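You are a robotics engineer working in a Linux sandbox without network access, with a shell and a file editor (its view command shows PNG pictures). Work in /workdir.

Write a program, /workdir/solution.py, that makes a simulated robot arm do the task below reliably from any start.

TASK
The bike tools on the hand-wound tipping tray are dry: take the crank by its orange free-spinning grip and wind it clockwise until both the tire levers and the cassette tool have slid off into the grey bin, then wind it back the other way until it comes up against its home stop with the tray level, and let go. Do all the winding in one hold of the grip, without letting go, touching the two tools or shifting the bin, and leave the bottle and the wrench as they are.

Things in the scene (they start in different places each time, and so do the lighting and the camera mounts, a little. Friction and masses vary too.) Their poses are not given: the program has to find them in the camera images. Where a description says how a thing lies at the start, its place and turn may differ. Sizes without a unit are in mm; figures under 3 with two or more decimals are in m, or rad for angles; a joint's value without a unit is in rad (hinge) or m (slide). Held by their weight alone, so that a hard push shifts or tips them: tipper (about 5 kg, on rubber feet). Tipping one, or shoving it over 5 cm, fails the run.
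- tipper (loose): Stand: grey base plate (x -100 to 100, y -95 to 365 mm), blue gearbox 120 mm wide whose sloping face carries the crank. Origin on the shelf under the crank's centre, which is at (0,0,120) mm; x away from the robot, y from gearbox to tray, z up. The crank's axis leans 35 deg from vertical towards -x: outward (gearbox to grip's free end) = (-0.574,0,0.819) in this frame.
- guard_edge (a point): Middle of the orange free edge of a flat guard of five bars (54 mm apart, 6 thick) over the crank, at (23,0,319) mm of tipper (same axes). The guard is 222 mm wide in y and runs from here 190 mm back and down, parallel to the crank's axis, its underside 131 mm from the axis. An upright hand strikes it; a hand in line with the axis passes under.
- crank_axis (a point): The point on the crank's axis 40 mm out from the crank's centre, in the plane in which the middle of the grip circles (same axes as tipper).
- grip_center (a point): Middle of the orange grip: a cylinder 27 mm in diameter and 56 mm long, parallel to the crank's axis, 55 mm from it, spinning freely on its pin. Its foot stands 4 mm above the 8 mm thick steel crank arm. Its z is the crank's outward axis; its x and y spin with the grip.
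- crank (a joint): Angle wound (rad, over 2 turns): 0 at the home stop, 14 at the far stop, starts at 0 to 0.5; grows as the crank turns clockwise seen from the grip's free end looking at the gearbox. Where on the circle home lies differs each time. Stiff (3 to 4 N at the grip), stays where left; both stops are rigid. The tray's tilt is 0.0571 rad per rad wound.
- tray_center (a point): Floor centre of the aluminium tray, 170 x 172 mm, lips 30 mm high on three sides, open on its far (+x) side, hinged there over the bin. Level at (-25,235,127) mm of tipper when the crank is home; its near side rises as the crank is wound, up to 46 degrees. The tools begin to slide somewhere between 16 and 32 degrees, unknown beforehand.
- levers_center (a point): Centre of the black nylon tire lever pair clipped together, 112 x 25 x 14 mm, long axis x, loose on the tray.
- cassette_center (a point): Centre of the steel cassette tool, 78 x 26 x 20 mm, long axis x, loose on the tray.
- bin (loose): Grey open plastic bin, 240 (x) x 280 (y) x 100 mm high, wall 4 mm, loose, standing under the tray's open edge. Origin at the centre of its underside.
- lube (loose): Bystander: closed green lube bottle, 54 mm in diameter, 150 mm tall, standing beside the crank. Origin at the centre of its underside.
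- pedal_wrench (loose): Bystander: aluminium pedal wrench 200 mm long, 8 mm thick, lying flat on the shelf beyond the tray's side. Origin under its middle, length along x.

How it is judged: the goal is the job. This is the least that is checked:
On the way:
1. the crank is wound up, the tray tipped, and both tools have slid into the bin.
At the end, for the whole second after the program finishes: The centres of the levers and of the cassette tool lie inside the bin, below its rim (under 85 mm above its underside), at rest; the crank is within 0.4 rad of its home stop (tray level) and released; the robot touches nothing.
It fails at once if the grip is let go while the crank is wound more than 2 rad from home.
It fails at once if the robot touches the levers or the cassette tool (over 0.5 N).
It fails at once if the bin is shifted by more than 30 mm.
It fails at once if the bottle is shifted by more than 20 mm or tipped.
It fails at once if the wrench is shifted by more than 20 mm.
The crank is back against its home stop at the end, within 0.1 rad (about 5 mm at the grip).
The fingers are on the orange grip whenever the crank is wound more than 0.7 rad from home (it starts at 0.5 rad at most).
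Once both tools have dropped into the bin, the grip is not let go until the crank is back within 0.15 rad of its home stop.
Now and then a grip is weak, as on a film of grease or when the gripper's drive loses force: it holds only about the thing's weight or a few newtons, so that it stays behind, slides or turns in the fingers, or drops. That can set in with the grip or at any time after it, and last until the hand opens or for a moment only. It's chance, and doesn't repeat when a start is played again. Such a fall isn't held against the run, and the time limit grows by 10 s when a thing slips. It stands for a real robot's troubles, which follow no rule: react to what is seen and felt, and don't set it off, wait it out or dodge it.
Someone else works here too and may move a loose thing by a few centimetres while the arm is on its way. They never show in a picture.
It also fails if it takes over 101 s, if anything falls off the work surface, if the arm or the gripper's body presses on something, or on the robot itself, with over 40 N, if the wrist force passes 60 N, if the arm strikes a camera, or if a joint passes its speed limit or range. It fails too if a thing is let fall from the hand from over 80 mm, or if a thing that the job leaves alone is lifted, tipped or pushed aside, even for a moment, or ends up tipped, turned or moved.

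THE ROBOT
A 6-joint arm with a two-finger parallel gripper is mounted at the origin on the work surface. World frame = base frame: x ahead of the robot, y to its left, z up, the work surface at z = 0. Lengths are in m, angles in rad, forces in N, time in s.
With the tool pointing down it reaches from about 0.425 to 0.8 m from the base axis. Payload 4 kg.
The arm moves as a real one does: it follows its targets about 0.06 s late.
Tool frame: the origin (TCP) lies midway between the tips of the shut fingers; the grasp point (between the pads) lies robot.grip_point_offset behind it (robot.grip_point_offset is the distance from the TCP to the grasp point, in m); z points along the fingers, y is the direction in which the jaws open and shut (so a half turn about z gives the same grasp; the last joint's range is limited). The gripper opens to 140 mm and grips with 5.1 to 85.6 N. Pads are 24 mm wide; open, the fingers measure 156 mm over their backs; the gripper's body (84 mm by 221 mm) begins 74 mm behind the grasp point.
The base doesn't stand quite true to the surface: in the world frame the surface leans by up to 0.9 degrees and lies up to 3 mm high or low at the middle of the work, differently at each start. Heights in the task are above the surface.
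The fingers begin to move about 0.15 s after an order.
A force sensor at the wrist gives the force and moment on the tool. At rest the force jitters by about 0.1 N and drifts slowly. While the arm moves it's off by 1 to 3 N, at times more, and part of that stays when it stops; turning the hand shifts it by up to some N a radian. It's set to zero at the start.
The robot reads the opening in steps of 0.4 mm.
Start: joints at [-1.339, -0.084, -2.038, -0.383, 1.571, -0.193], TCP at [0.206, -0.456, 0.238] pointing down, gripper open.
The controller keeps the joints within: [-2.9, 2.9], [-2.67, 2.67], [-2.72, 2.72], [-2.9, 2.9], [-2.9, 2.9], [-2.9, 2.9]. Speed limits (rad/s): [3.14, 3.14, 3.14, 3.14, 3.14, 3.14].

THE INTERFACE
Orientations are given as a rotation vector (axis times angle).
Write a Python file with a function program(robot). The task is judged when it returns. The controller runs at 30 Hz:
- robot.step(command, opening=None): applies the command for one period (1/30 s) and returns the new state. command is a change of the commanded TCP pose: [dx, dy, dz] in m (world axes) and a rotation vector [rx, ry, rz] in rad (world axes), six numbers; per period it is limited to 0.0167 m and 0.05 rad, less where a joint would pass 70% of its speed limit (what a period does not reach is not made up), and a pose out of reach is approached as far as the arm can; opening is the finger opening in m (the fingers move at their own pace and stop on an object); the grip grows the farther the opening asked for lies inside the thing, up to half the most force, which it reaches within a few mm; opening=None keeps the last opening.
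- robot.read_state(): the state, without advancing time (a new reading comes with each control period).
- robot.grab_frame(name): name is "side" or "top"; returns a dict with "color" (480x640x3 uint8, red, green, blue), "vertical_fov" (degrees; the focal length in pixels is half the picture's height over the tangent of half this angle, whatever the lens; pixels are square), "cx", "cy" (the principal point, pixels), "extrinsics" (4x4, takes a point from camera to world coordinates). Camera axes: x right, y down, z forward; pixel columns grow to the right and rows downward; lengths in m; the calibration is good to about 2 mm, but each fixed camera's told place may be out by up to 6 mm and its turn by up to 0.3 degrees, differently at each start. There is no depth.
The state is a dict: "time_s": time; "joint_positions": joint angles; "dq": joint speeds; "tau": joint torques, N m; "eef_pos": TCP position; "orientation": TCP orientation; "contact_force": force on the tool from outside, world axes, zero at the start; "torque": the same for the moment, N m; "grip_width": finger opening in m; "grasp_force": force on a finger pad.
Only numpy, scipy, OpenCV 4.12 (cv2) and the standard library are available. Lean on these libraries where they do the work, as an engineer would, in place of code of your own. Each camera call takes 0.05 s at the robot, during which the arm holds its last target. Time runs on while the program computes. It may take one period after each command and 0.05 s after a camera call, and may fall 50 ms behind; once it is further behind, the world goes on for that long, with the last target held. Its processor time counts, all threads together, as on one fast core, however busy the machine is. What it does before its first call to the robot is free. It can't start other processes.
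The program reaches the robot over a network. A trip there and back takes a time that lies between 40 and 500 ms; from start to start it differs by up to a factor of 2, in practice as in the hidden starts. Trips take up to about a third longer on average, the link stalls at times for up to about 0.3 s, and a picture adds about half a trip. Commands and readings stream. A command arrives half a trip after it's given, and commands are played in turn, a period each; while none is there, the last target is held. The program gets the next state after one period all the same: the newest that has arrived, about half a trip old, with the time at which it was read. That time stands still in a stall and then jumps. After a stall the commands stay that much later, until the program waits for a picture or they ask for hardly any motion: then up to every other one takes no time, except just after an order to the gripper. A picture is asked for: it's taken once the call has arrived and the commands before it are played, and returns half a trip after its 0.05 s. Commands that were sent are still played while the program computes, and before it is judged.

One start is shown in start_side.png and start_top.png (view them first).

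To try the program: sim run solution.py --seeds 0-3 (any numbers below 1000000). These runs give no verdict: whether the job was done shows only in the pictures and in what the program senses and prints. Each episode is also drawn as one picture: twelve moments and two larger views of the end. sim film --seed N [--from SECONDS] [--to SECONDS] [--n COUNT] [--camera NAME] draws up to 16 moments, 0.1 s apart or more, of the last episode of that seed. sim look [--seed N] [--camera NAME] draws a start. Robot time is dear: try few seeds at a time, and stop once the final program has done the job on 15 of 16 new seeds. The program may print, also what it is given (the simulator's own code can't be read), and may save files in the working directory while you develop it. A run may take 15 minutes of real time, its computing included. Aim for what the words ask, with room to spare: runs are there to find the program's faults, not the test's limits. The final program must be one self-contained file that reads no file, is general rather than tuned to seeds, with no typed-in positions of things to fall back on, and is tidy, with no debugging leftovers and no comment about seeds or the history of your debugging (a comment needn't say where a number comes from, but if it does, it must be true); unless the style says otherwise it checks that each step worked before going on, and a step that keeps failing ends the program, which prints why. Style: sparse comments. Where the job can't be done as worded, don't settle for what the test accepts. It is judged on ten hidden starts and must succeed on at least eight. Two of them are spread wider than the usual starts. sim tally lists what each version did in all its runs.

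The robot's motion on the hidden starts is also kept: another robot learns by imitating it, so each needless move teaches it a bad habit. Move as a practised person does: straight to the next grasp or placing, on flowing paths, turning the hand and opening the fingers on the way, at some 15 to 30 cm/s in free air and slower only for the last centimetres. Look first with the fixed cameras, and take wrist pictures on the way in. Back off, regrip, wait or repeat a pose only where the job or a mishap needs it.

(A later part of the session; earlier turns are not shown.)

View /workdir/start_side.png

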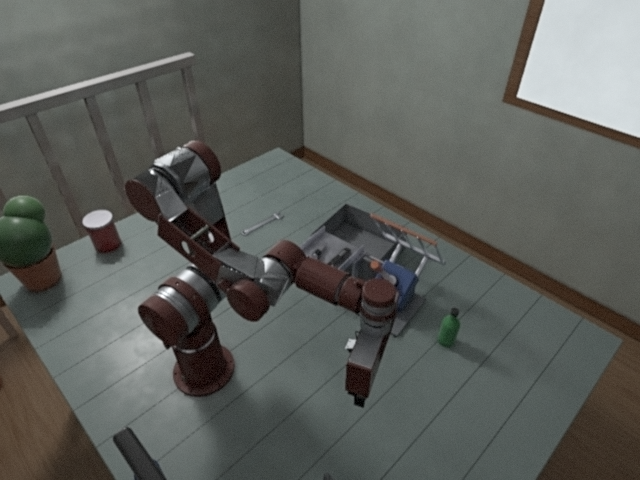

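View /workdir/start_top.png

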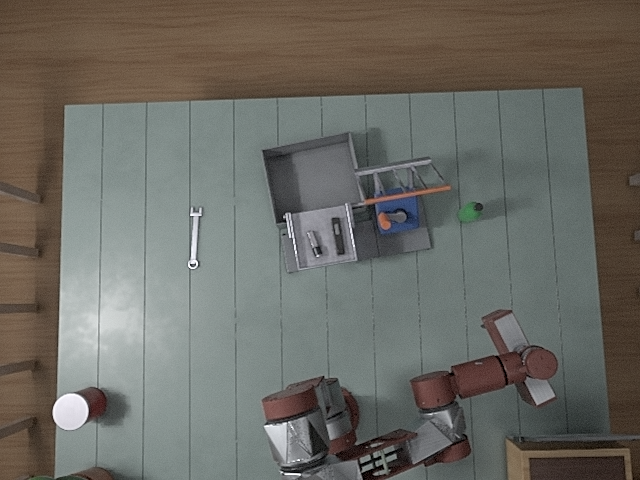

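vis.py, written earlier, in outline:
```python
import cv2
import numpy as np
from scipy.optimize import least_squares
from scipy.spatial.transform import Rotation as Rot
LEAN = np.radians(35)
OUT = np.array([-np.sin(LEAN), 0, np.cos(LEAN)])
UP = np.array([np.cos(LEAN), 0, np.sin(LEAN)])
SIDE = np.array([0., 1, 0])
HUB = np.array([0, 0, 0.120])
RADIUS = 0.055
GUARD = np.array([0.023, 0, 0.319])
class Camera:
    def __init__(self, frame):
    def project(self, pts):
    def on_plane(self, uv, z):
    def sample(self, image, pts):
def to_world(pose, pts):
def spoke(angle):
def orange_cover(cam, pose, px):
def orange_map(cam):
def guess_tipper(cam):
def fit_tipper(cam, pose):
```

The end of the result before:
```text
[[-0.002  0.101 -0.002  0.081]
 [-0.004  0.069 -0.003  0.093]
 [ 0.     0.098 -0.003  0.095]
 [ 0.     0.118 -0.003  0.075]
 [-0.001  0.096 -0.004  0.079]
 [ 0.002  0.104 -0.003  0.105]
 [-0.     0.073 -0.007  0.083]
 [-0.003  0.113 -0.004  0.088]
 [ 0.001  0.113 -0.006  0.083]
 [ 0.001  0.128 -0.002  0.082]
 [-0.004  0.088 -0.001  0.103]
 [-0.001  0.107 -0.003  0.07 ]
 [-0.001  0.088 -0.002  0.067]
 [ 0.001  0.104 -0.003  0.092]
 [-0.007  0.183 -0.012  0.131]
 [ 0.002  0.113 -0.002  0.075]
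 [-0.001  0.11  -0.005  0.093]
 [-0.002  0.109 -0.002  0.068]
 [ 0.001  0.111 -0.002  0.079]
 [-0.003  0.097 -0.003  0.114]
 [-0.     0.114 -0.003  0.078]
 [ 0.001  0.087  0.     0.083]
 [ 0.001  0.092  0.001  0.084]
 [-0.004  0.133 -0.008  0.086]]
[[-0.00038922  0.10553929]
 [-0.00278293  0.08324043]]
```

```bash
cd /workdir; cat > plan.py <<'E'
from vis import *
SHOULDER, UPPER, FORE, OFFSET, LINK, TOOL = 0.30155, 0.31551, 0.31282, 0.09566, 0.22706, 0.26047
BODY = np.array([[-0.027, -0.111, -0.197], [0.027, 0.111, -0.092]])
DEPTH = 0.051
TIP = 0.0115
CIRCLE = np.linspace(0, 2 * np.pi, 24, endpoint=False)

def ease(u):
    return u * u * (3 - 2 * u)

def wrist_rotation(link, q5, q6):
    return Rot.from_euler("YZ", np.c_[link, q5]) * Rot.from_euler("XZ", np.c_[np.full_like(q6, np.pi / 2), q6 + np.pi / 2])

def forward(q):
    lean = np.cumsum(q[:, 1:4] * [1, -1, 1], axis=1)
    lengths = [UPPER, FORE, LINK]
    wrist = np.c_[np.sin(lean) @ lengths, np.full(len(q), OFFSET), SHOULDER + np.cos(lean) @ lengths]
    base = Rot.from_euler("z", q[:, :1])
    hand = base * wrist_rotation(lean[:, 2], q[:, 4], q[:, 5])
    return base.apply(wrist) + hand.apply([0, 0, TOOL]), hand

def shoulder_elbow(r, z, link):
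    r, z = r - LINK * np.sin(link), z - SHOULDER - LINK * np.cos(link)
    q3 = -np.arccos(np.clip((r * r + z * z - UPPER ** 2 - FORE ** 2) / (2 * UPPER * FORE), -1, 1))
    q2 = np.arctan2(r, z) + np.arctan2(FORE * np.sin(q3), UPPER + FORE * np.cos(q3))
    return q2, q3, link - q2 + q3

def inverse(tcp, axis, wrist):
    """Joints 1 to 5 for fingers along axis; wrist is the sign of joint 5."""
    x, y, z = np.moveaxis(tcp - TOOL * axis, -1, 0)
    r = np.sqrt(np.maximum(x * x + y * y - OFFSET ** 2, 0))
    q1 = np.arctan2(y, x) - np.arctan2(OFFSET, r)
    ahead = axis[..., 0] * np.cos(q1) + axis[..., 1] * np.sin(q1)
    left = axis[..., 1] * np.cos(q1) - axis[..., 0] * np.sin(q1)
    link = np.arctan2(-wrist * axis[..., 2], wrist * ahead) % (2 * np.pi)
    return np.stack([q1, *shoulder_elbow(r, z, link), wrist * np.arccos(-left)], -1)

def arm_room(q):
    span = np.sqrt(UPPER ** 2 + FORE ** 2 + 2 * UPPER * FORE * np.cos(q[..., 2]))
    from_column = UPPER * np.sin(q[..., 1]) + FORE * np.sin(q[..., 1] - q[..., 2])
    return np.min([span - 0.132, 0.623 - span, from_column - 0.092, 0.15 * (2.8 + q[..., 3]),
                   0.1 * (2.9 - q[..., 3]), 0.1 * (2.9 - np.abs(q[..., 4]))], axis=0)

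def grip_at(angle, depth=DEPTH):
    return HUB + RADIUS * spoke(angle) + depth * OUT

def hand_attitudes():
    tilt, back, lip = (a.ravel() for a in np.meshgrid(np.radians(np.arange(0, 46, 3)), np.linspace(0.1, 0.173, 16), [-0.003, 0.015, 0.03]))
    tray = np.c_[0.06 - back * np.cos(tilt) + lip * np.sin(tilt), np.full_like(tilt, 0.146), 0.127 + back * np.sin(tilt) + lip * np.cos(tilt)]
    guard = GUARD - 0.005 * UP + np.outer(np.linspace(-0.111, 0.111, 45), SIDE)
    obstacles = np.vstack([tray, tray + 0.015 * SIDE, guard, guard - 0.02 * OUT])
    roll, pitch = (a.ravel() for a in np.meshgrid(np.arange(-45, -19, 2.5), np.arange(15, 36, 2.5)))
    hands = Rot.from_matrix(np.c_[UP, -SIDE, -OUT]) * Rot.from_euler("ZY", np.c_[roll, pitch], degrees=True)
    room = []
    for hand in hands.as_matrix():
        pts = (obstacles - grip_at(CIRCLE)[:, None]) @ hand - [0, 0, TIP]
        room.append(np.linalg.norm(pts - np.clip(pts, *BODY), axis=-1).min())
    return hands, np.array(room), pitch, roll

ATTITUDES = hand_attitudes()

def lead_in(angle):
    grip = grip_at(angle)
    ready = grip + 0.06 * OUT + max(0, -0.7 * RADIUS * np.cos(angle)) * UP
    u = np.linspace(0, 1, 8)[:, None]
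    return (1 - u) ** 2 * ready + 2 * u * (1 - u) * (grip + 0.035 * OUT) + u * u * grip

def choose_hand(pose, wrists=(1, -1)):
    hands, room, pitch, roll = ATTITUDES
    hands = Rot.from_euler("z", pose[2]) * hands
    axis = hands.apply([0, 0, 1])[:, None]
    tcp = to_world(pose, np.vstack([grip_at(CIRCLE), lead_in(pose[3])])) + TIP * axis
    best = (-np.inf,)
    for wrist in wrists:
        margin = np.minimum(room, arm_room(inverse(tcp, axis, wrist)).min(1))
        score = np.minimum(margin, 0.018) - 2e-5 * pitch + 0.007 * (wrist > 0)
        k = score.argmax()
        if score[k] > best[0]:
            best = score[k], margin[k], hands[k], wrist, pitch[k], roll[k]
    return best[1:]

def travel_path(q0, tcp, hand, wrist, lift=0.05, half=0):
    q1 = np.append(inverse(tcp, hand.apply([0, 0, 1]), wrist), 0)
    q1[5] = (forward(q1[None])[1].inv() * hand).as_rotvec()[0, 2] - half*np.pi
    u = np.linspace(0, 1, 120)[:, None]
    q = q0 + u * (q1 - q0)
    if wrist > 0:
        q[:, 1:2] -= LIFT1 * 4 * u * (1 - u)
        return q
    link = q[:, 1] - q[:, 2] + q[:, 3]
    start = forward(q0[None])[0]
    w = u ** POW
    path = start + w * (tcp - start) + 4 * u * (1 - u) * [0, 0, LIFT2]
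    axis = wrist_rotation(link, q[:, 4], q[:, 5]).apply([0, 0, 1])
    left = OFFSET + TOOL * axis[:, 1]
    r = np.sqrt(path[:, 0] ** 2 + path[:, 1] ** 2 - left ** 2)
    q[:, 0] = np.arctan2(path[:, 1], path[:, 0]) - np.arctan2(left, r)
    q[:, 1:4] = np.transpose(shoulder_elbow(r - TOOL * axis[:, 0], path[:, 2] - TOOL * axis[:, 2], link))
    return q
LIFT1,LIFT2,POW=0.1,0.1,1
E
cat > tp.py <<'E'
import plan,sys,time,pickle
from plan import *
rng=np.random.default_rng(0)
Q0=np.array([-1.339,-0.084,-2.038,-0.383,1.571,-0.193])
D=np.array([r[1] for r in pickle.load(open('data/dist.pkl','rb'))])
S=[np.r_[p[:3]+rng.normal(0,[.012,.02,.08])*(k>0),rng.uniform(-3.14,3.14)] for k in range(5) for p in D]
def obst():
    g=np.array([GUARD+y*SIDE-d*OUT for y in np.linspace(-.111,.111,12) for d in np.linspace(0,.19,6)])
    bottle=np.array([[x,y,z] for x in np.linspace(-.075,.075,6) for y in np.linspace(-.27,-.17,5) for z in (.1,.15)])
    tray=np.array([[x,y,z] for x in np.linspace(-.11,.06,8) for y in np.linspace(.146,.32,8) for z in (.127,.16)])
    gear=np.array([[x,y,.12+.7*x] for x in np.linspace(-.06,.05,4) for y in np.linspace(-.06,.06,5)])
    return dict(guard=g,bottle=bottle,tray=tray,gear=gear)
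O=obst()
def seg(P,a,b):
    d=b-a;t=np.clip(np.einsum('npk,nk->np',P[None]-a[:,None],d)/(d*d).sum(1)[:,None],0,1);return np.linalg.norm(P[None]-a[:,None]-t[...,None]*d[:,None],axis=-1).min()
def clear(q,P):
    x,h=forward(q);M=h.as_matrix();L=np.einsum('npk,nkj->npj',P[None]-x[:,None],M);out=[]
    for lo,hi in (BODY,([-.012,-.045,-.09],[.012,.045,0]),([-.062,-.02,-.16],[0,.02,-.1]),([-.036,-.036,-.305],[.036,.036,-.19])):
        out.append(np.linalg.norm(L-np.clip(L,lo,hi),axis=-1).min())
    w=x-TOOL*M[:,:,2];a=q[:,1]-q[:,2]+q[:,3];j4=w-LINK*np.c_[np.sin(a)*np.cos(q[:,0]),np.sin(a)*np.sin(q[:,0]),np.cos(a)]
    return min(out+[seg(P,w,j4)-.045])
t=time.process_time();CH=[choose_hand(p) for p in S];print((time.process_time()-t)/len(S))
m=np.array([c[0] for c in CH]);print('margin',np.percentile(m,[0,2,5,10,25,50]).round(4),'flip',np.mean([c[2]<0 for c in CH]),'pitch',np.percentile([c[3] for c in CH],[0,25,50,75,100]))
def ev(wr,half=0):
    R=[]
    for p,(m,h,w,pi,ro) in zip(S,CH):
        if w!=wr: continue
        tcp=to_world(p,lead_in(p[3])[0])+h.apply([0,0,TIP]);q=travel_path(Q0,tcp,h,w,half=half);x,H=forward(q)
        R.append([clear(q[::3],to_world(p,P)) for P in O.values()]+[arm_room(q).min(),np.linalg.norm(np.diff(x,axis=0),axis=1).sum()/np.linalg.norm(x[-1]-x[0]),(H[1:]*H[:-1].inv()).magnitude().sum(),x[:,2].max(),abs(q[:,5]).max(),np.abs(np.diff(q,axis=0)).max(1).sum()])
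    print(np.percentile(R,[0,5,50,100],axis=0).round(3))
np.set_printoptions(suppress=True,linewidth=150)
if __name__=='__main__':
  print('guard bottle tray gear room ratio rot zmax q6 jointlen')
  for l in (0,.1,.2): plan.LIFT1=l;print('normal',l);ev(1)
  for l,pw,hf in ((.06,1,0),(.1,1,0),(.1,1,1),(.1,1.5,0),(.06,1.5,0)): plan.LIFT2=l;plan.POW=pw;print('flip',l,pw,hf);ev(-1,hf)
E
OMP_NUM_THREADS=1 python tp.py
```

```text
0.0021932882125000005
margin [0.0058 0.0101 0.0118 0.0154 0.018  0.018 ] flip 0.44166666666666665 pitch [20. 25. 25. 25. 35.]
guard bottle tray gear room ratio rot zmax q6 jointlen
normal 0
[[0.042 0.    0.062 0.047 0.015 1.01  1.842 0.238 0.874 1.288]
 [0.046 0.012 0.067 0.075 0.019 1.021 1.899 0.238 1.16  1.376]
 [0.094 0.059 0.115 0.096 0.034 1.084 2.236 0.238 1.749 1.739]
 [0.115 0.139 0.164 0.1   0.074 1.284 2.717 0.238 2.687 2.494]]
normal 0.1
[[0.036 0.023 0.064 0.07  0.015 1.008 1.829 0.238 0.874 1.288]
 [0.043 0.044 0.068 0.093 0.019 1.022 1.899 0.238 1.16  1.376]
 [0.093 0.088 0.117 0.098 0.034 1.085 2.214 0.242 1.749 1.739]
 [0.113 0.152 0.165 0.103 0.074 1.26  2.696 0.273 2.687 2.494]]
normal 0.2
[[0.017 0.061 0.066 0.088 0.015 1.052 1.834 0.248 0.874 1.301]
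 [0.04  0.083 0.07  0.096 0.019 1.075 1.908 0.263 1.16  1.378]
 [0.089 0.113 0.118 0.101 0.034 1.157 2.214 0.29  1.749 1.739]
 [0.111 0.166 0.166 0.105 0.074 1.301 2.692 0.334 2.687 2.494]]
flip 0.06 1 0
[[-0.038  0.014  0.041  0.063  0.012  1.029  3.987  0.279  1.03   3.09 ]
 [-0.024  0.026  0.045  0.074  0.018  1.035  4.197  0.279  1.325  3.27 ]
 [ 0.01   0.077  0.072  0.1    0.049  1.052  4.731  0.282  1.98   3.993]
 [ 0.047  0.122  0.133  0.103  0.104  1.137  5.473  0.298  2.828  4.487]]
flip 0.1 1 0
[[-0.024  0.049  0.067  0.096  0.007  1.078  3.987  0.318  1.03   3.146]
 [-0.004  0.058  0.069  0.099  0.017  1.093  4.197  0.318  1.325  3.317]
 [ 0.023  0.1    0.098  0.102  0.049  1.136  4.731  0.322  1.98   4.024]
 [ 0.062  0.144  0.15   0.105  0.104  1.335  5.473  0.338  2.828  4.503]]
flip 0.1 1 1
[[-0.024  0.078  0.061  0.089  0.007  1.078  4.411  0.318  0.313  3.134]
 [-0.004  0.095  0.068  0.099  0.017  1.093  4.597  0.318  0.452  3.317]
 [ 0.021  0.123  0.098  0.102  0.049  1.136  5.178  0.322  1.162  4.024]
 [ 0.056  0.166  0.151  0.105  0.104  1.335  6.135  0.338  2.111  4.503]]
flip 0.1 1.5 0
[[-0.017  0.036  0.069  0.09   0.006  1.1    4.066  0.324  1.03   3.162]
 [-0.005  0.052  0.072  0.098  0.018  1.117  4.252  0.325  1.325  3.326]
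 [ 0.03   0.098  0.112  0.103  0.049  1.169  4.721  0.327  1.98   4.032]
 [ 0.077  0.138  0.154  0.106  0.104  1.385  5.406  0.338  2.828  4.518]]
flip 0.06 1.5 0
[[-0.038  0.003  0.043  0.06   0.011  1.042  4.066  0.285  1.03   3.103]
 [-0.031  0.016  0.056  0.08   0.018  1.049  4.252  0.285  1.325  3.276]
 [ 0.017  0.072  0.1    0.101  0.049  1.072  4.721  0.287  1.98   4.006]
 [ 0.074  0.117  0.151  0.104  0.104  1.174  5.406  0.298  2.828  4.491]]
```

```bash
cd /workdir; python - <<'E'
s=open('plan.py').read()
a=s.index("    link = q[:, 1] - q[:, 2] + q[:, 3]\n    start")
b=s.index("    axis = wrist_rotation(link")
s=s[:a]+"""    arch = 4 * u * (1 - u)
    link = q[:, 1] - q[:, 2] + q[:, 3] + X[4] * arch[:, 0]
    q[:, 4:] += X[5:7] * arch
    start = forward(q0[None])[0]
    path = start + (u + X[0] * arch) * (tcp - start) + arch * X[1:4]
"""+s[b:]
s=s.replace("LIFT1,LIFT2,POW=0.1,0.1,1","LIFT1=0.12;X=np.zeros(7)")
open('plan.py','w').write(s)
E
cat > tp2.py <<'E'
from tp import *
from scipy.optimize import differential_evolution,minimize
F=[(p,c) for p,c in zip(S,CH) if c[2]<0]
F=sorted(F,key=lambda f:f[0][0])[:8]+sorted(F,key=lambda f:f[0][1])[:6]+sorted(F,key=lambda f:f[0][2])[:6]+F[::12]
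ALL=np.vstack([O['guard'][::2],O['bottle'][1::2],O['tray'][1::4]])
def cost(x,v=0):
    plan.X=x;R=[]
    for p,(m,h,w,pi,ro) in F:
        tcp=to_world(p,lead_in(p[3])[0])+h.apply([0,0,TIP]);q=travel_path(Q0,tcp,h,w)[::4];X,H=forward(q)
        R.append([clear(q[:-2],to_world(p,ALL)),arm_room(q).min(),np.linalg.norm(np.diff(X,axis=0),axis=1).sum()/np.linalg.norm(X[-1]-X[0]),(H[1:]*H[:-1].inv()).magnitude().sum()])
    R=np.array(R)
    return 60*max(0,.045-R[:,0].min())+60*max(0,.015-R[:,1].min())+2*R[:,2].mean()+.5*R[:,3].mean()
o=minimize(cost,[0,-.05,0,.08,0,0,0],method='Nelder-Mead',options=dict(maxfev=900,initial_simplex=np.array([0,-.05,0,.08,0,0,0])+np.vstack([np.zeros(7),np.diag([.1,.05,.05,.05,.4,.4,.4])])))
print(o.x.round(3),o.fun);plan.X=o.x;ev(-1)
plan.X=np.array([0,-.08,0,.08,0,0,0]);ev(-1)
E
time OMP_NUM_THREADS=1 python tp2.py
```

```text
0.0022573409499999997
margin [0.0058 0.0101 0.0118 0.0154 0.018  0.018 ] flip 0.44166666666666665 pitch [20. 25. 25. 25. 35.]
[-0.075 -0.051  0.025  0.105 -0.126  0.043  0.243] 6.928427246322992
[[0.003 0.059 0.067 0.1   0.006 1.113 3.945 0.326 1.03  3.314]
 [0.01  0.074 0.07  0.101 0.015 1.134 4.128 0.326 1.325 3.399]
 [0.054 0.112 0.107 0.105 0.041 1.195 4.542 0.329 1.98  4.052]
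 [0.101 0.158 0.152 0.108 0.086 1.465 5.201 0.343 2.828 4.525]]
[[-0.001  0.041  0.066  0.099  0.009  1.086  4.06   0.298  1.03   3.121]
 [ 0.01   0.056  0.069  0.1    0.017  1.103  4.261  0.298  1.325  3.302]
 [ 0.052  0.108  0.1    0.104  0.043  1.144  4.713  0.302  1.98   4.051]
 [ 0.097  0.157  0.152  0.107  0.086  1.353  5.411  0.318  2.828  4.527]]

real	0m32.230s
user	0m32.024s
sys	0m0.169s
```

```bash
cd /workdir; cat > tp3.py <<'E'
from tp import *
plan.X=np.array([0,-.08,0,.08,0,0,0]);R=[]
for p,(m,h,w,pi,ro) in zip(S,CH):
    if w>0: continue
    tcp=to_world(p,lead_in(p[3])[0])+h.apply([0,0,TIP]);q=travel_path(Q0,tcp,h,w);P=to_world(p,O['guard'])
    c=[clear(q[i:i+1],P) for i in range(0,120,4)];i=np.argmin(c);x,H=forward(q[i*4:i*4+1])
    R.append(np.r_[c[i],i/30,p,x[0],x[0]-TOOL*H.apply([0,0,1])[0],arm_room(q).min(),arm_room(q).argmin()/120])
R=np.array(R);print(R[R[:,0].argsort()[:12]].round(3));print(R[R[:,-2].argsort()[:4]].round(3))
E
OMP_NUM_THREADS=1 python tp3.py
```

```text
0.0021708275875
margin [0.0058 0.0101 0.0118 0.0154 0.018  0.018 ] flip 0.44166666666666665 pitch [20. 25. 25. 25. 35.]
[[-0.001  0.3    0.421 -0.235 -0.237  0.985  0.192 -0.399  0.301  0.41  -0.268  0.355  0.032  0.992]
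 [ 0.     0.267  0.428 -0.217 -0.04   3.082  0.185 -0.391  0.29   0.414 -0.287  0.359  0.017  0.883]
 [ 0.     0.3    0.429 -0.207 -0.251  3.11   0.186 -0.375  0.293  0.4   -0.236  0.347  0.036  0.992]
 [ 0.001  0.3    0.422 -0.219 -0.168 -2.037  0.188 -0.365  0.294  0.399 -0.222  0.348  0.035  0.992]
 [ 0.003  0.3    0.432 -0.228 -0.155 -2.745  0.188 -0.376  0.293  0.402 -0.238  0.344  0.034  0.992]
 [ 0.01   0.3    0.457 -0.255 -0.19   1.563  0.195 -0.407  0.296  0.415 -0.277  0.348  0.02   0.992]
 [ 0.01   0.3    0.457 -0.07  -0.246  2.519  0.193 -0.343  0.293  0.395 -0.193  0.362  0.025  0.608]
 [ 0.014  0.333  0.473 -0.089 -0.422  1.135  0.207 -0.342  0.303  0.4   -0.176  0.361  0.046  0.642]
 [ 0.016  0.3    0.465 -0.144 -0.355  2.733  0.196 -0.36   0.293  0.403 -0.219  0.365  0.05   0.617]
 [ 0.016  0.3    0.462 -0.089 -0.322  2.7    0.195 -0.344  0.293  0.398 -0.2    0.368  0.022  0.625]
 [ 0.018  0.367  0.476 -0.052 -0.678  2.593  0.206 -0.299  0.298  0.403 -0.148  0.378  0.056  0.675]
 [ 0.019  0.3    0.458 -0.223 -0.109 -1.041  0.207 -0.369  0.301  0.413 -0.222  0.359  0.04   0.992]]
[[ 0.067  0.3    0.506 -0.027 -0.116 -1.991  0.213 -0.308  0.295  0.404 -0.156  0.386  0.009  0.617]
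 [ 0.096  0.3    0.516 -0.081  0.285  2.226  0.218 -0.359  0.295  0.413 -0.191  0.333  0.013  0.992]
 [ 0.093  0.3    0.514 -0.09   0.273  2.883  0.213 -0.354  0.294  0.407 -0.184  0.332  0.013  0.992]
 [ 0.085  0.267  0.511 -0.091  0.241  1.879  0.213 -0.374  0.292  0.429 -0.246  0.363  0.014  0.992]]
```

```bash
cd /workdir; python - <<'E'
s=open('plan.py').read()
a=s.index("    arch = 4 * u")
b=s.index("    axis = wrist_rotation(link")
s=s[:a]+"""    link = q[:, 1] - q[:, 2] + q[:, 3]
    start = forward(q0[None])[0]
    path = start + u * (tcp - start) + 3 * u * (1 - u) * ((1 - u) * X[:3] + u * X[3:6])
"""+s[b:]
open('plan.py','w').write(s)
E
cat > tp2.py <<'E'
from tp import *
for x in ([-.1,0,.2,-.1,0,.05],[-.1,0,.25,-.08,0,.05],[-.15,0,.2,-.05,0,.05],[-.05,0,.28,-.05,0,.05],[-.12,-.05,.22,-.05,0,.05],[-.12,0.05,.22,-.05,0,.05],[-.12,0,.22,0,0,.08]):
    print(x);plan.X=np.array(x);ev(-1)
E
time OMP_NUM_THREADS=1 python tp2.py
```

```text
0.002211855575
margin [0.0058 0.0101 0.0118 0.0154 0.018  0.018 ] flip 0.44166666666666665 pitch [20. 25. 25. 25. 35.]
[-0.1, 0, 0.2, -0.1, 0, 0.05]
[[0.006 0.044 0.065 0.097 0.013 1.117 4.054 0.324 1.03  3.206]
 [0.018 0.071 0.067 0.098 0.018 1.14  4.258 0.324 1.325 3.372]
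 [0.056 0.111 0.108 0.101 0.043 1.201 4.714 0.327 1.98  4.101]
 [0.104 0.172 0.15  0.104 0.086 1.473 5.415 0.339 2.828 4.526]]
[-0.1, 0, 0.25, -0.08, 0, 0.05]
[[0.006 0.055 0.065 0.096 0.013 1.149 4.052 0.346 1.03  3.254]
 [0.027 0.08  0.067 0.098 0.018 1.177 4.257 0.346 1.325 3.418]
 [0.061 0.114 0.113 0.101 0.044 1.254 4.723 0.349 1.98  4.125]
 [0.11  0.179 0.152 0.104 0.087 1.586 5.427 0.361 2.828 4.549]]
[-0.15, 0, 0.2, -0.05, 0, 0.05]
[[0.011 0.043 0.065 0.096 0.013 1.127 4.082 0.324 1.03  3.201]
 [0.026 0.07  0.067 0.097 0.018 1.152 4.287 0.324 1.325 3.37 ]
 [0.059 0.111 0.107 0.1   0.044 1.218 4.749 0.327 1.98  4.075]
 [0.113 0.176 0.151 0.103 0.088 1.517 5.445 0.339 2.828 4.49 ]]
[-0.05, 0, 0.28, -0.05, 0, 0.05]
[[0.    0.053 0.065 0.096 0.013 1.153 4.018 0.36  1.03  3.285]
 [0.012 0.08  0.067 0.097 0.018 1.181 4.225 0.36  1.325 3.447]
 [0.056 0.114 0.113 0.1   0.049 1.261 4.723 0.362 1.98  4.136]
 [0.098 0.178 0.151 0.103 0.103 1.6   5.445 0.375 2.828 4.558]]
[-0.12, -0.05, 0.22, -0.05, 0, 0.05]
[[0.007 0.038 0.065 0.096 0.013 1.129 4.088 0.333 1.03  3.22 ]
 [0.02  0.066 0.067 0.097 0.018 1.154 4.292 0.333 1.325 3.386]
 [0.052 0.11  0.111 0.1   0.047 1.223 4.748 0.336 1.98  4.089]
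 [0.101 0.169 0.151 0.103 0.101 1.531 5.436 0.348 2.828 4.509]]
[-0.12, 0.05, 0.22, -0.05, 0, 0.05]
[[0.01  0.055 0.065 0.096 0.013 1.13  4.033 0.333 1.03  3.225]
 [0.029 0.08  0.067 0.097 0.018 1.153 4.242 0.333 1.325 3.392]
 [0.063 0.114 0.11  0.1   0.044 1.223 4.732 0.336 1.98  4.09 ]
 [0.113 0.178 0.149 0.103 0.089 1.527 5.453 0.348 2.828 4.505]]
[-0.12, 0, 0.22, 0, 0, 0.08]
[[0.002 0.05  0.066 0.096 0.011 1.133 4.055 0.34  1.03  3.227]
 [0.019 0.076 0.068 0.097 0.018 1.158 4.263 0.34  1.325 3.393]
 [0.055 0.114 0.112 0.1   0.049 1.229 4.76  0.343 1.98  4.08 ]
 [0.103 0.177 0.149 0.103 0.103 1.545 5.473 0.356 2.828 4.503]]

real	0m8.206s
user	0m7.987s
sys	0m0.197s
```

```bash
cd /workdir; cat > tp2.py <<'E'
from tp import *
for x,ks in (([-.13,.04,.2,-.06,0,.05],(1.7,.85)),([-.15,.05,.18,-.08,0,.04],(1.7,.8)),([-.17,.07,.16,-.06,0,.05],(1.6,.8))):
    R=[]
    for p,(m,h,w,pi,ro) in zip(S,CH):
        if w>0: continue
        plan.X=np.array(x)*np.interp(p[0],[.42,.52],ks)
        tcp=to_world(p,lead_in(p[3])[0])+h.apply([0,0,TIP]);q=travel_path(Q0,tcp,h,w);X,H=forward(q)
        R.append([clear(q[::3],to_world(p,P)) for P in O.values()]+[arm_room(q).min(),np.linalg.norm(np.diff(X,axis=0),axis=1).sum()/np.linalg.norm(X[-1]-X[0]),np.hypot(*(X-TOOL*H.apply([0,0,1]))[:,:2].T).min(),np.hypot(*X[:,:2].T).min(),np.abs(np.diff(q,axis=0)).max(1).sum()])
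    print(np.percentile(R,[0,5,50,100],axis=0).round(3))
E
time OMP_NUM_THREADS=1 python tp2.py
```

```text
0.0031784644291666673
margin [0.0058 0.0101 0.0118 0.0154 0.018  0.018 ] flip 0.44166666666666665 pitch [20. 25. 25. 25. 35.]
[[0.023 0.051 0.065 0.096 0.001 1.091 0.123 0.281 3.219]
 [0.045 0.08  0.067 0.098 0.014 1.115 0.142 0.322 3.472]
 [0.072 0.115 0.111 0.1   0.041 1.19  0.191 0.378 4.089]
 [0.099 0.177 0.153 0.104 0.092 2.039 0.276 0.444 4.534]]
[[ 0.036  0.047  0.064  0.096 -0.022  1.081  0.115  0.261  3.203]
 [ 0.047  0.074  0.067  0.098  0.006  1.103  0.132  0.307  3.456]
 [ 0.071  0.114  0.105  0.1    0.04   1.172  0.184  0.368  4.085]
 [ 0.101  0.17   0.151  0.104  0.086  2.048  0.271  0.438  4.498]]
[[ 0.04   0.047  0.065  0.096 -0.016  1.082  0.119  0.261  3.172]
 [ 0.046  0.076  0.067  0.097  0.006  1.104  0.137  0.305  3.419]
 [ 0.071  0.114  0.102  0.1    0.041  1.172  0.186  0.364  4.059]
 [ 0.105  0.17   0.15   0.104  0.086  1.965  0.273  0.43   4.455]]

real	0m5.131s
user	0m4.855s
sys	0m0.257s
```

```bash
cd /workdir; python - <<'E'
s=open('plan.py').read()
s=s.replace("""    return np.min([span - 0.132,""","""    wrist = from_column + LINK * np.sin(q[..., 1] - q[..., 2] + q[..., 3])
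    return np.min([wrist - 0.125, span - 0.132,""")
open('plan.py','w').write(s)
E
cat > tp2.py <<'E'
from tp import *
import itertools
XS=[np.array([a,0.04,b,c,0,d]) for a in (-.05,-.15,-.25) for b in (.12,.22,.32) for c in (-.04,.04) for d in (.05,.12)]
R=[];B=[]
for p,(m,h,w,pi,ro) in list(zip(S,CH))[:]:
    if w>0: continue
    best=None
    for x in XS:
        plan.X=x
        tcp=to_world(p,lead_in(p[3])[0])+h.apply([0,0,TIP]);q=travel_path(Q0,tcp,h,w)[::5];X,H=forward(q)
        g=clear(q,to_world(p,O['guard']));rm=arm_room(q).min();L=np.linalg.norm(np.diff(X,axis=0),axis=1).sum()
        sc=min(g-.025,rm,.018)-.02*L
        if best is None or sc>best[0]: best=(sc,g,rm,L,m,*x)
    R.append(np.r_[best,p])
R=np.array(R);print(np.percentile(R,[0,5,50,100],axis=0).round(3));print(R[R[:,0].argsort()[:10]].round(3))
E
time OMP_NUM_THREADS=1 python tp2.py
```

```text
0.0024594573125000002
margin [0.0058 0.0101 0.0118 0.0151 0.018  0.018 ] flip 0.44166666666666665 pitch [20. 25. 25. 25. 35.]
[[ 0.004  0.04   0.016  0.36   0.007 -0.25   0.04   0.12  -0.04   0.     0.05   0.421 -0.268 -0.678 -3.054]
 [ 0.007  0.043  0.019  0.384  0.012 -0.25   0.04   0.12  -0.04   0.     0.05   0.443 -0.248 -0.533 -2.814]
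 [ 0.009  0.049  0.044  0.46   0.018 -0.05   0.04   0.12  -0.04   0.     0.05   0.507 -0.124 -0.159  0.211]
 [ 0.011  0.078  0.097  0.594  0.021 -0.05   0.04   0.32   0.04   0.     0.12   0.573 -0.012  0.349  3.11 ]]
[[ 0.004  0.04   0.097  0.567  0.018 -0.25   0.04   0.12  -0.04   0.     0.05   0.499 -0.075 -0.676 -0.172]
 [ 0.006  0.05   0.016  0.531  0.018 -0.05   0.04   0.32   0.04   0.     0.05   0.457 -0.07  -0.246  2.519]
 [ 0.006  0.047  0.037  0.594  0.014 -0.25   0.04   0.12   0.04   0.     0.12   0.44  -0.062 -0.473 -1.687]
 [ 0.006  0.042  0.028  0.54   0.018 -0.15   0.04   0.22  -0.04   0.     0.05   0.459 -0.069 -0.381 -0.07 ]
 [ 0.007  0.075  0.063  0.57   0.018 -0.05   0.04   0.12  -0.04   0.     0.05   0.546 -0.039 -0.117 -1.192]
 [ 0.007  0.044  0.022  0.563  0.018 -0.25   0.04   0.12  -0.04   0.     0.12   0.476 -0.052 -0.678  2.593]
 [ 0.007  0.043  0.024  0.558  0.018 -0.25   0.04   0.12  -0.04   0.     0.05   0.452 -0.094 -0.471 -0.899]
 [ 0.007  0.048  0.044  0.556  0.018 -0.05   0.04   0.12   0.04   0.     0.05   0.506 -0.027 -0.116 -1.991]
 [ 0.007  0.049  0.072  0.555  0.018 -0.05   0.04   0.12  -0.04   0.     0.05   0.54  -0.012 -0.037  0.047]
 [ 0.007  0.046  0.048  0.549  0.018 -0.15   0.04   0.12  -0.04   0.     0.12   0.487 -0.055 -0.614 -3.036]]

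real	0m11.315s
user	0m11.093s
sys	0m0.193s
```

```bash
cd /workdir; cat > solution.py <<'E'
"""Wind the tipping tray up until the tools slide into the bin, then wind it home."""
import cv2
import numpy as np
from scipy.optimize import least_squares
from scipy.spatial.transform import Rotation as Rot

DT = 1 / 30

# Tipper, in its own frame. A pose is (x, y, yaw, crank angle clockwise from the top).
LEAN = np.radians(35)
OUT = np.array([-np.sin(LEAN), 0, np.cos(LEAN)])
UP = np.array([np.cos(LEAN), 0, np.sin(LEAN)])
SIDE = np.array([0.0, 1, 0])
HUB = np.array([0, 0, 0.120])
RADIUS = 0.055
GUARD = np.array([0.023, 0, 0.319])
GUARD_EDGE = GUARD + np.outer(np.linspace(-0.111, 0.111, 45), SIDE)
HINGE = np.array([0.060, 0.235, 0.127])
TILT_PER_RAD = 0.0571
CIRCLE = np.linspace(0, 2 * np.pi, 24, endpoint=False)

# Arm links, and the hand's parts as boxes in the tool frame.
SHOULDER, UPPER, FORE, OFFSET, LINK, TOOL = 0.30155, 0.31551, 0.31282, 0.09566, 0.22706, 0.26047
BODY = np.array([[-0.027, -0.111, -0.197], [0.027, 0.111, -0.092]])
WRIST = np.array([[-0.045, -0.045, -0.305], [0.045, 0.045, -0.197]])
HOUSING = np.array([[x, y, z] for x in (-0.024, 0.024) for y in (-0.1105, 0.1105) for z in (-0.194, -0.098)])
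TIP = 0.0115

DEPTH = 0.051
OPEN, SHUT = 0.075, 0.015


class Abort(Exception):
    pass


def to_world(pose, points):
    c, s = np.cos(pose[2]), np.sin(pose[2])
    return points @ np.array([[c, s, 0], [-s, c, 0], [0, 0, 1]]) + [pose[0], pose[1], 0]


def spoke(angle):
    angle = np.asarray(angle)[..., None]
    return np.cos(angle) * UP - np.sin(angle) * SIDE


def grip_at(angle, depth=DEPTH):
    return HUB + RADIUS * spoke(angle) + np.multiply.outer(depth, OUT)


def on_tray(tilt, back, across, height):
    c, s = np.cos(tilt), np.sin(tilt)
    return HINGE + np.stack(np.broadcast_arrays(height * s - back * c, across, back * s + height * c), -1)


# ---------------------------------------------------------------- vision

class Picture:
    def __init__(self, frame, correction=Rot.identity()):
        self.rgb = frame["color"].astype(np.float32)
        self.pos = frame["extrinsics"][:3, 3]
        self.rot = frame["extrinsics"][:3, :3] @ correction.as_matrix()
        self.focal = self.rgb.shape[0] / 2 / np.tan(np.radians(frame["vertical_fov"]) / 2)
        self.centre = np.array([frame["cx"], frame["cy"]])
        self.redness = self.rgb[..., 0] - self.rgb[..., 1]

    def project(self, points):
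        p = (points - self.pos) @ self.rot
        return p[..., :2] / p[..., 2:] * self.focal + self.centre

    def ray(self, pixels):
        return np.c_[(pixels - self.centre) / self.focal, np.ones(len(pixels))]

    def on_plane(self, pixels, z):
        ray = self.ray(pixels) @ self.rot.T
        return self.pos + ray * (z - self.pos[2]) / ray[:, 2:]


def sample(image, pixels):
    return cv2.remap(image, np.atleast_2d(pixels[..., 0]).astype(np.float32),
                     np.atleast_2d(pixels[..., 1]).astype(np.float32), cv2.INTER_LINEAR)


def camera_correction(pic, state):
    """The turn of the camera that lays the hand's known outline on its picture."""
    hand = Rot.from_rotvec(state["orientation"])
    corners = pic.project(hand.apply(HOUSING) + state["eef_pos"])
    hull = cv2.convexHull(corners.astype(np.float32))[:, 0]
    middle, points, normals = corners.mean(0), [], []
    length = pic.project(state["eef_pos"] + hand.apply([0, 0.1, -0.146])) - middle
    for a, b in zip(hull, np.roll(hull, -1, 0)):
        size = np.linalg.norm(b - a)
        for p in np.linspace(a, b, int(size) + 2)[1:-1]:
            if abs((p - middle) @ length) > 0.6 * length @ length:
                points.append(p)
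                normals.append([(b - a)[1] / size, (a - b)[0] / size])
    points, normals = np.array(points), np.array(normals)
    greenness = cv2.GaussianBlur(-pic.redness / (pic.rgb[..., 1] + 10), (0, 0), 0.7)
    level = np.median(sample(greenness, points + 10 * normals))
    table = np.clip(greenness / level, -0.5, 0.8)

    def contrast(shifts):
        at = points + shifts[:, None]
        return (sample(table, at + 2 * normals) - sample(table, at - 1.5 * normals)).mean(1)

    shift = np.zeros(2)
    for step in (1.0, 0.125):
        shifts = shift + step * np.mgrid[-9:10, -9:10].reshape(2, -1).T
        scores = contrast(shifts)
        shift = shifts[scores.argmax()]
    if scores.max() < 0.5:
        return None
    seen, told = pic.ray(np.array([middle + shift, middle]))
    return Rot.align_vectors(told, seen)[0]


def guess_tipper(pic):
    r, g, b = cv2.split(cv2.GaussianBlur(pic.rgb, (0, 0), 1.0))
    gearbox = cv2.minMaxLoc(cv2.blur(np.clip(b - np.maximum(r, g), 0, 25), (31, 31)))[3]
    near = cv2.circle(np.zeros(r.shape, np.uint8), gearbox, 75, 1, -1) > 0
    v, u = np.nonzero(near & (r - g > 18) & (r > 70) & (r - b > 1.15 * (r - g)))
    if len(u) < 50:
        return None
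    points = pic.on_plane(np.c_[u, v], GUARD[2])[:, :2].astype(np.float32)
    _, rho, yaw = cv2.HoughLinesPointSet(points[:, None] * 1000, 1, 1, -1500, 1500, 8, -1.3, 1.3, 0.02)[0, 0]
    normal, along = np.array([np.cos(yaw), np.sin(yaw)]), np.array([-np.sin(yaw), np.cos(yaw)])
    points = points[np.abs(points @ normal - rho / 1000) < 0.012]
    run = np.sort(points @ along)
    ends = np.searchsorted(run, run + 0.225)
    first = np.argmax(ends - np.arange(len(run)))
    xy = (np.median(points @ normal) - GUARD[0]) * normal + (run[first] + run[ends[first] - 1]) / 2 * along
    angles = np.linspace(-np.pi, np.pi, 72, endpoint=False)
    tips = pic.project(to_world([*xy, yaw], grip_at(angles, 0.058)))
    return np.array([*xy, yaw, angles[sample(cv2.GaussianBlur(pic.redness, (0, 0), 2.0), tips).argmax()]])


def fit_tipper(pic, pose, hidden=None):
    """Fit the outlines of the orange guard edge and grip; returns the pose and the share left unexplained."""
    def landmarks(p):
        return pic.project(to_world(p, np.vstack([GUARD_EDGE[[0, -1]], grip_at(p[3], np.array([0.012, 0.068]))])))

    a, b, foot, tip = landmarks(pose).round().astype(int)
    mask = cv2.line(np.zeros(pic.redness.shape, np.uint8), a, b, 1, 13)
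    cv2.line(mask, foot, tip, 1, 21)
    v, u = np.nonzero(mask if hidden is None else mask & ~hidden)
    pixels, seen = np.c_[u, v].astype(float), np.maximum(pic.redness[v, u], 0)
    seen = np.minimum(seen / max(np.percentile(seen, 90), 20), 1)

    def residual(p):
        a, b, foot, tip = landmarks(p)
        length = np.linalg.norm(b - a)
        x, y = (b - a) / length
        off = np.abs((pixels - (a + b) / 2) @ [[x, -y], [y, x]])
        bar = np.maximum(off[:, 0] - length / 2, off[:, 1] - length * 0.005 / 0.222)
        t = np.clip((pixels - foot) @ (tip - foot) / ((tip - foot) @ (tip - foot)), 0, 1)
        grip = np.linalg.norm(pixels - foot - np.outer(t, tip - foot), axis=1) - length * 0.0117 / 0.222
        return np.maximum(p[4] * (1 - np.tanh(bar / 1.1)), p[5] * (1 - np.tanh(grip / 1.1))) / 2 - seen

    fit = least_squares(residual, np.r_[pose, 1, 1], x_scale=[0.003, 0.003, 0.03, 0.06, 0.2, 0.2],
                        max_nfev=12, xtol=1e-4, ftol=1e-3)
    return fit.x[:4], np.sum(fit.fun ** 2) / (np.sum(seen ** 2) + 1e-6)


# -------------------------------------------------------------- planning

def wrist_rotation(link, q5, q6):
    return Rot.from_euler("YZ", np.c_[link, q5]) * Rot.from_euler("XZ", np.c_[np.full_like(q6, np.pi / 2), q6 + np.pi / 2])


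def forward(q):
    lean = np.cumsum(q[:, 1:4] * [1, -1, 1], axis=1)
    lengths = [UPPER, FORE, LINK]
    wrist = np.c_[np.sin(lean) @ lengths, np.full(len(q), OFFSET), SHOULDER + np.cos(lean) @ lengths]
    base = Rot.from_rotvec(np.outer(q[:, 0], [0, 0, 1]))
    hand = base * wrist_rotation(lean[:, 2], q[:, 4], q[:, 5])
    return base.apply(wrist) + hand.apply([0, 0, TOOL]), hand


def joints_2_to_4(r, z, link):
    r, z = r - LINK * np.sin(link), z - SHOULDER - LINK * np.cos(link)
    q3 = -np.arccos(np.clip((r * r + z * z - UPPER ** 2 - FORE ** 2) / (2 * UPPER * FORE), -1, 1))
    q2 = np.arctan2(r, z) + np.arctan2(FORE * np.sin(q3), UPPER + FORE * np.cos(q3))
    return q2, q3, link - q2 + q3


def inverse(tcp, axis, wrist):
    """Joints 1 to 5 for fingers along axis; wrist is the sign of joint 5."""
    x, y, z = np.moveaxis(tcp - TOOL * axis, -1, 0)
    r = np.sqrt(np.maximum(x * x + y * y - OFFSET ** 2, 0))
    q1 = np.arctan2(y, x) - np.arctan2(OFFSET, r)
    ahead = axis[..., 0] * np.cos(q1) + axis[..., 1] * np.sin(q1)
    left = axis[..., 1] * np.cos(q1) - axis[..., 0] * np.sin(q1)
    link = np.arctan2(-wrist * axis[..., 2], wrist * ahead) % (2 * np.pi)
    return np.stack([q1, *joints_2_to_4(r, z, link), wrist * np.arccos(-left)], -1)


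def arm_room(q):
    """Roughly how far, in m, the arm is from its joint limits, full stretch and touching itself."""
    span = np.sqrt(UPPER ** 2 + FORE ** 2 + 2 * UPPER * FORE * np.cos(q[..., 2]))
    r4 = UPPER * np.sin(q[..., 1]) + FORE * np.sin(q[..., 1] - q[..., 2])
    r5 = r4 + LINK * np.sin(q[..., 1] - q[..., 2] + q[..., 3])
    return np.min([span - 0.132, 0.623 - span, r4 - 0.092, r5 - 0.125, 0.15 * (2.8 + q[..., 3]),
                   0.1 * (2.9 - q[..., 3]), 0.1 * (2.9 - np.abs(q[..., 4]))], axis=0)


def box_gap(box, points):
    return np.linalg.norm(points - np.clip(points, *box), axis=-1).min()


def hand_attitudes():
    """Attitudes in the tipper's frame, each with its least gap to guard and tray over a turn.

    In line with the crank's axis the wide gripper body would hit the raised tray, so the hand
    is rolled about that axis and leant back about its jaw axis.
    """
    grid = np.meshgrid(np.radians(np.arange(0, 46, 3)), np.linspace(0.1, 0.173, 16), [-0.089, -0.074], [-0.003, 0.015, 0.03])
    obstacles = np.vstack([on_tray(*grid).reshape(-1, 3), GUARD_EDGE - 0.005 * UP, GUARD_EDGE - 0.005 * UP - 0.02 * OUT])
    angles = np.radians(np.mgrid[-45:-19:2.5, 15:36:2.5].reshape(2, -1).T)
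    hands = Rot.from_matrix(np.c_[UP, -SIDE, -OUT]) * Rot.from_euler("ZY", angles)
    from_grip = obstacles - grip_at(CIRCLE)[:, None]
    gaps = [box_gap(BODY, from_grip @ hand - [0, 0, TIP]) for hand in hands.as_matrix()]
    return hands, angles[:, 1], np.array(gaps)


ATTITUDES, LEANS, GAPS = hand_attitudes()


def lead_in(angle, ready=None):
    """The last stretch, ending along the grip; it starts higher where the grip is low and near the base."""
    grip = grip_at(angle)
    if ready is None:
        ready = grip + 0.06 * OUT + max(0, -0.7 * RADIUS * np.cos(angle)) * UP
    u = np.linspace(0, 1, 12)[:, None]
    return (1 - u) ** 2 * ready + 2 * u * (1 - u) * (grip + 0.035 * OUT) + u * u * grip


def choose_hand(pose, wrists):
    """The attitude and wrist side with the most room, preferring the wrist side of the start."""
    hands = Rot.from_euler("z", pose[2]) * ATTITUDES
    axis = hands.apply([0, 0, 1])[:, None]
    tcp = to_world(pose, np.vstack([grip_at(CIRCLE), lead_in(pose[3])])) + TIP * axis
    options = []
    for wrist in wrists:
        room = np.minimum(GAPS, arm_room(inverse(tcp, axis, wrist)).min(1))
        score = np.minimum(room, 0.018) - 0.001 * LEANS + 0.007 * (wrist > 0) * (room > 0.004)
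        best = score.argmax()
        options.append((score[best], room[best], hands[best], wrist))
    return max(options, key=lambda option: option[0])[1:]


def travel_path(start, pose, hand, wrist):
    """Joint path to the head of the lead-in. Near the base the wrist has to turn over on the way."""
    tcp = to_world(pose, lead_in(pose[3])[0]) + hand.apply([0, 0, TIP])
    goal = np.append(inverse(tcp, hand.apply([0, 0, 1]), wrist), 0)
    twist = (forward(goal[None])[1].inv() * hand).as_rotvec()[0, 2]
    u = np.linspace(0, 1, 41)[:, None]
    paths = [start + u * (np.append(goal[:5], q6) - start) for q6 in twist + np.pi * np.array([-1, 0, 1]) if abs(q6) < 2.7]

    def turning(q):
        hands = forward(q)[1]
        return (hands[1:] * hands[:-1].inv()).magnitude().sum()

    q = min(paths, key=turning)
    if wrist * start[4] > 0:
        q[:, 1:2] -= 0.5 * u * (1 - u)
        return q

    link = q[:, 1] - q[:, 2] + q[:, 3]
    in_arm_plane = wrist_rotation(link, q[:, 4], q[:, 5]).as_matrix()
    axis = in_arm_plane[:, :, 2]
    left = OFFSET + TOOL * axis[:, 1]
    origin = forward(start[None])[0]
    guard = to_world(pose, np.vstack([GUARD_EDGE[::4], GUARD_EDGE[::4] - 0.05 * OUT]))
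    options = []
    for first in [[-back, 0.04, up] for back in (0.05, 0.15, 0.25) for up in (0.12, 0.22, 0.32)]:
        for second in ([-0.04, 0, 0.06], [0.04, 0, 0.06]):
            path = origin + u * (tcp - origin) + 3 * u * (1 - u) * ((1 - u) * first + u * second)
            r = np.sqrt(np.maximum(path[:, 0] ** 2 + path[:, 1] ** 2 - left ** 2, 0))
            q[:, 0] = np.arctan2(path[:, 1], path[:, 0]) - np.arctan2(left, r)
            q[:, 1:4] = np.transpose(joints_2_to_4(r - TOOL * axis[:, 0], path[:, 2] - TOOL * axis[:, 2], link))
            local = (guard - path[:, None]) @ Rot.from_rotvec(np.outer(q[:, 0], [0, 0, 1])).as_matrix() @ in_arm_plane
            room = min(box_gap(BODY, local) - 0.025, box_gap(WRIST, local) - 0.025, arm_room(q).min(), 0.018)
            options.append((room - 0.02 * np.linalg.norm(np.diff(path, axis=0), axis=1).sum(), q.copy()))
    return max(options, key=lambda option: option[0])[1]


def timed(path, durations, ramp):
    """Resample a path at the control rate, easing in and out; durations are per segment at full speed."""
    clock = np.r_[0, np.cumsum(durations)]
    t = np.arange(0.5, np.ceil((clock[-1] + ramp) / DT)) * DT
    speed = np.sin(np.pi / 2 * np.clip(np.minimum(t, t[-1] + DT / 2 - t) / ramp, 0, 1)) ** 2
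    at = np.cumsum(speed) / speed.sum() * clock[-1]
    return np.transpose([np.interp(at, clock, column) for column in path.T])


# ---------------------------------------------------------------- motion

class Arm:
    def __init__(self, robot):
        self.robot = robot
        self.state = robot.read_state()
        self.resync()

    def resync(self):
        self.pos = self.state["eef_pos"].copy()
        self.hand = Rot.from_rotvec(self.state["orientation"])

    def step(self, pos=None, hand=None, opening=None):
        pos = self.pos if pos is None else pos
        hand = self.hand if hand is None else hand
        self.state = self.robot.step(np.r_[pos - self.pos, (hand * self.hand.inv()).as_rotvec()], opening)
        self.pos, self.hand = pos, hand

    def settle(self):
        for _ in range(30):
            self.step()
            if np.abs(self.state["dq"]).max() < 0.02:
                break

    def travel(self, q):
        pos, hands = forward(q)
        durations = np.max([np.linalg.norm(np.diff(pos, axis=0), axis=1) / 0.28,
                            (hands[1:] * hands[:-1].inv()).magnitude() / 1.4,
                            np.abs(np.diff(q, axis=0)).max(1) / 1.8], axis=0)
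        for pos, hand in zip(*forward(timed(q, durations, 0.5))):
            self.step(pos, hand, OPEN)

    def slide(self, path, speed):
        for pos in timed(path, np.linalg.norm(np.diff(path, axis=0), axis=1) / speed, 0.3):
            self.step(pos)


def program(robot):
    import pickle
    arm = Arm(robot)
    frame = robot.grab_frame("top")
    arm.step()
    corr = camera_correction(Picture(frame), arm.state)
    pic = Picture(frame, corr)
    pose, err = fit_tipper(pic, guess_tipper(pic))
    room, hand, wrist = choose_hand(pose, (1, -1))
    print('corr', np.degrees(corr.as_rotvec()), 'pose', pose, err, room, wrist)
    arm.resync()
    q = travel_path(arm.state["joint_positions"], pose, hand, wrist)
    arm.travel(q)
    pic = Picture(robot.grab_frame("top"), corr)
    arm.settle()
    hand = arm.hand
    print('q', q[-1].round(3), arm.state['joint_positions'].round(3), arm.state['eef_pos'] - arm.pos)
    if np.abs(q[-1] - arm.state['joint_positions']).max() > 0.15:
        return
    print('second', fit_tipper(pic, pose))
    arm.resync()
    arm.step(hand=hand)
    tip = hand.apply([0, 0, TIP])
    path = to_world(pose, lead_in(pose[3])) + tip
    path += np.outer(np.linspace(1, 0, len(path)), arm.pos - path[0])
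    arm.slide(path, 0.1)
    arm.settle()
    zero = arm.state['contact_force'].copy()
    jaw = hand.apply([0, 1, 0])
    for i in range(40):
        f = (arm.state['contact_force'] - zero) @ jaw
        arm.step(arm.pos + jaw * np.clip(f * 1e-5, -3e-4, 3e-4), opening=SHUT)
    yaw = Rot.from_euler('z', pose[2])
    centre = arm.pos - yaw.apply(RADIUS * spoke(pose[3]))
    out = yaw.apply(OUT)
    DBG.update(pose=pose, centre=centre.copy(), zero=zero, corr=corr)
    def wind(a0, a1, w):
        nonlocal centre
        for a, in timed(np.array([[a0], [a1]]), [abs(a1 - a0) / w], 0.3):
            f = arm.state['contact_force'] - zero
            if np.linalg.norm(f) > 35:
                print('force', f, a); raise Abort
            r = arm.state['eef_pos'] - centre; r -= out * (r @ out); r /= np.linalg.norm(r)
            centre = centre + 1e-5 * (r * (f @ r) + out * (f @ out))
            arm.step(centre + yaw.apply(RADIUS * spoke(pose[3] + a)))
    a = 0
    for b in (6, 7.5, 9, 10.5, 12):
        wind(a, b, 2.0); a = b
        robot.grab_frame('top')
    wind(a, 0.05, 2.5)
    for i in range(100):
        f = arm.state['contact_force'] - zero
        if f @ yaw.apply(spoke(pose[3] + a + np.pi / 2)) > 14 and i > 8: break
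        a = 0.05 - 0.2 * DT * i
        arm.step(centre + yaw.apply(RADIUS * spoke(pose[3] + a)))
    for i in range(15): arm.step()
    for i in range(15): arm.step(opening=OPEN)
E
cat > wrap.py <<'E'

DBG = {}
_program = program
def program(robot):
    import pickle
    class W:
        grip_point_offset = robot.grip_point_offset
        def __init__(s): s.log = []; s.pics = []
        def read_state(s): return robot.read_state()
        def step(s, c, opening=None):
            st = robot.step(c, opening); s.log.append((np.array(c), opening, st))
            if len(s.log) % 150 == 0 and DUMP_OFTEN: s.dump()
            return st
        def grab_frame(s, n):
            f = robot.grab_frame(n); s.pics.append((len(s.log), n, f)); return f
        def dump(s):
            tag = int(abs(s.pics[0][2]['extrinsics'][0][3]) * 1e6)
            pickle.dump((s.log, s.pics, DBG), open(f'data/r{tag}.pkl', 'wb')); return tag
    w = W()
    try: _program(w)
    finally: print('tag', w.dump())
DUMP_OFTEN = False
E
cat > mk.sh <<'E'
cat solution.py wrap.py > dev.py
E
sh mk.sh; cat > tc.py <<'E'
from solution import *
import pickle,glob,time
for f in sorted(glob.glob('data/p*.pkl')):
    d=pickle.load(open(f,'rb'))
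    for fr in d['top']:
        t=time.process_time();c=camera_correction(Picture(fr),d['s']);pic=Picture(fr,c);t1=time.process_time();p,e=fit_tipper(pic,guess_tipper(pic));t2=time.process_time();r,h,w=choose_hand(p,(1,-1));q=travel_path(d['s']['joint_positions'],p,h,w)
        print(np.degrees(c.as_rotvec()),p,e,r,w,q[-1],t1-t,t2-t1,time.process_time()-t2)
E
OMP_NUM_THREADS=1 python tc.py
```

```text
[-0.02315576  0.04631152 -0.00245652] [ 0.49469433 -0.13843376 -0.26274223 -0.9138074 ] 0.03847069647285902 0.01802267062248029 -1 [-0.69264597  0.33363011 -1.43758516  2.08306956 -2.15939699  2.29138429] 0.013441755 0.026333562000000033 0.010530244000000022
[-0.02315576  0.04631152 -0.00245652] [ 0.49469303 -0.13843716 -0.26285301 -0.91285487] 0.03877170594218602 0.01802267062248029 -1 [-0.69262835  0.33368756 -1.43740363  2.08313761 -2.15929984  2.29148523] 0.012967971999999994 0.023187363999999988 0.010441764000000076
[ 0.17332458  0.34664915 -0.13385378] [ 6.17867585e-01  1.34191272e-03  5.11096602e-01 -1.35320847e+00] 0.029478240108263037 0.01802267062248029 1 [-0.54141593  0.44416744 -2.50922512 -1.71450069  2.5287044   1.56672505] 0.008872902000000016 0.02667880300000003 0.004127231000000009
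[ 0.17332458  0.34664915 -0.13385378] [ 6.17863995e-01  1.33609975e-03  5.11116479e-01 -1.35296628e+00] 0.02841391305697398 0.01802267062248029 1 [-0.54141932  0.44410231 -2.50919893 -1.71437807  2.52871199  1.5666868 ] 0.012714590000000081 0.025535603000000018 0.004251481999999918
```

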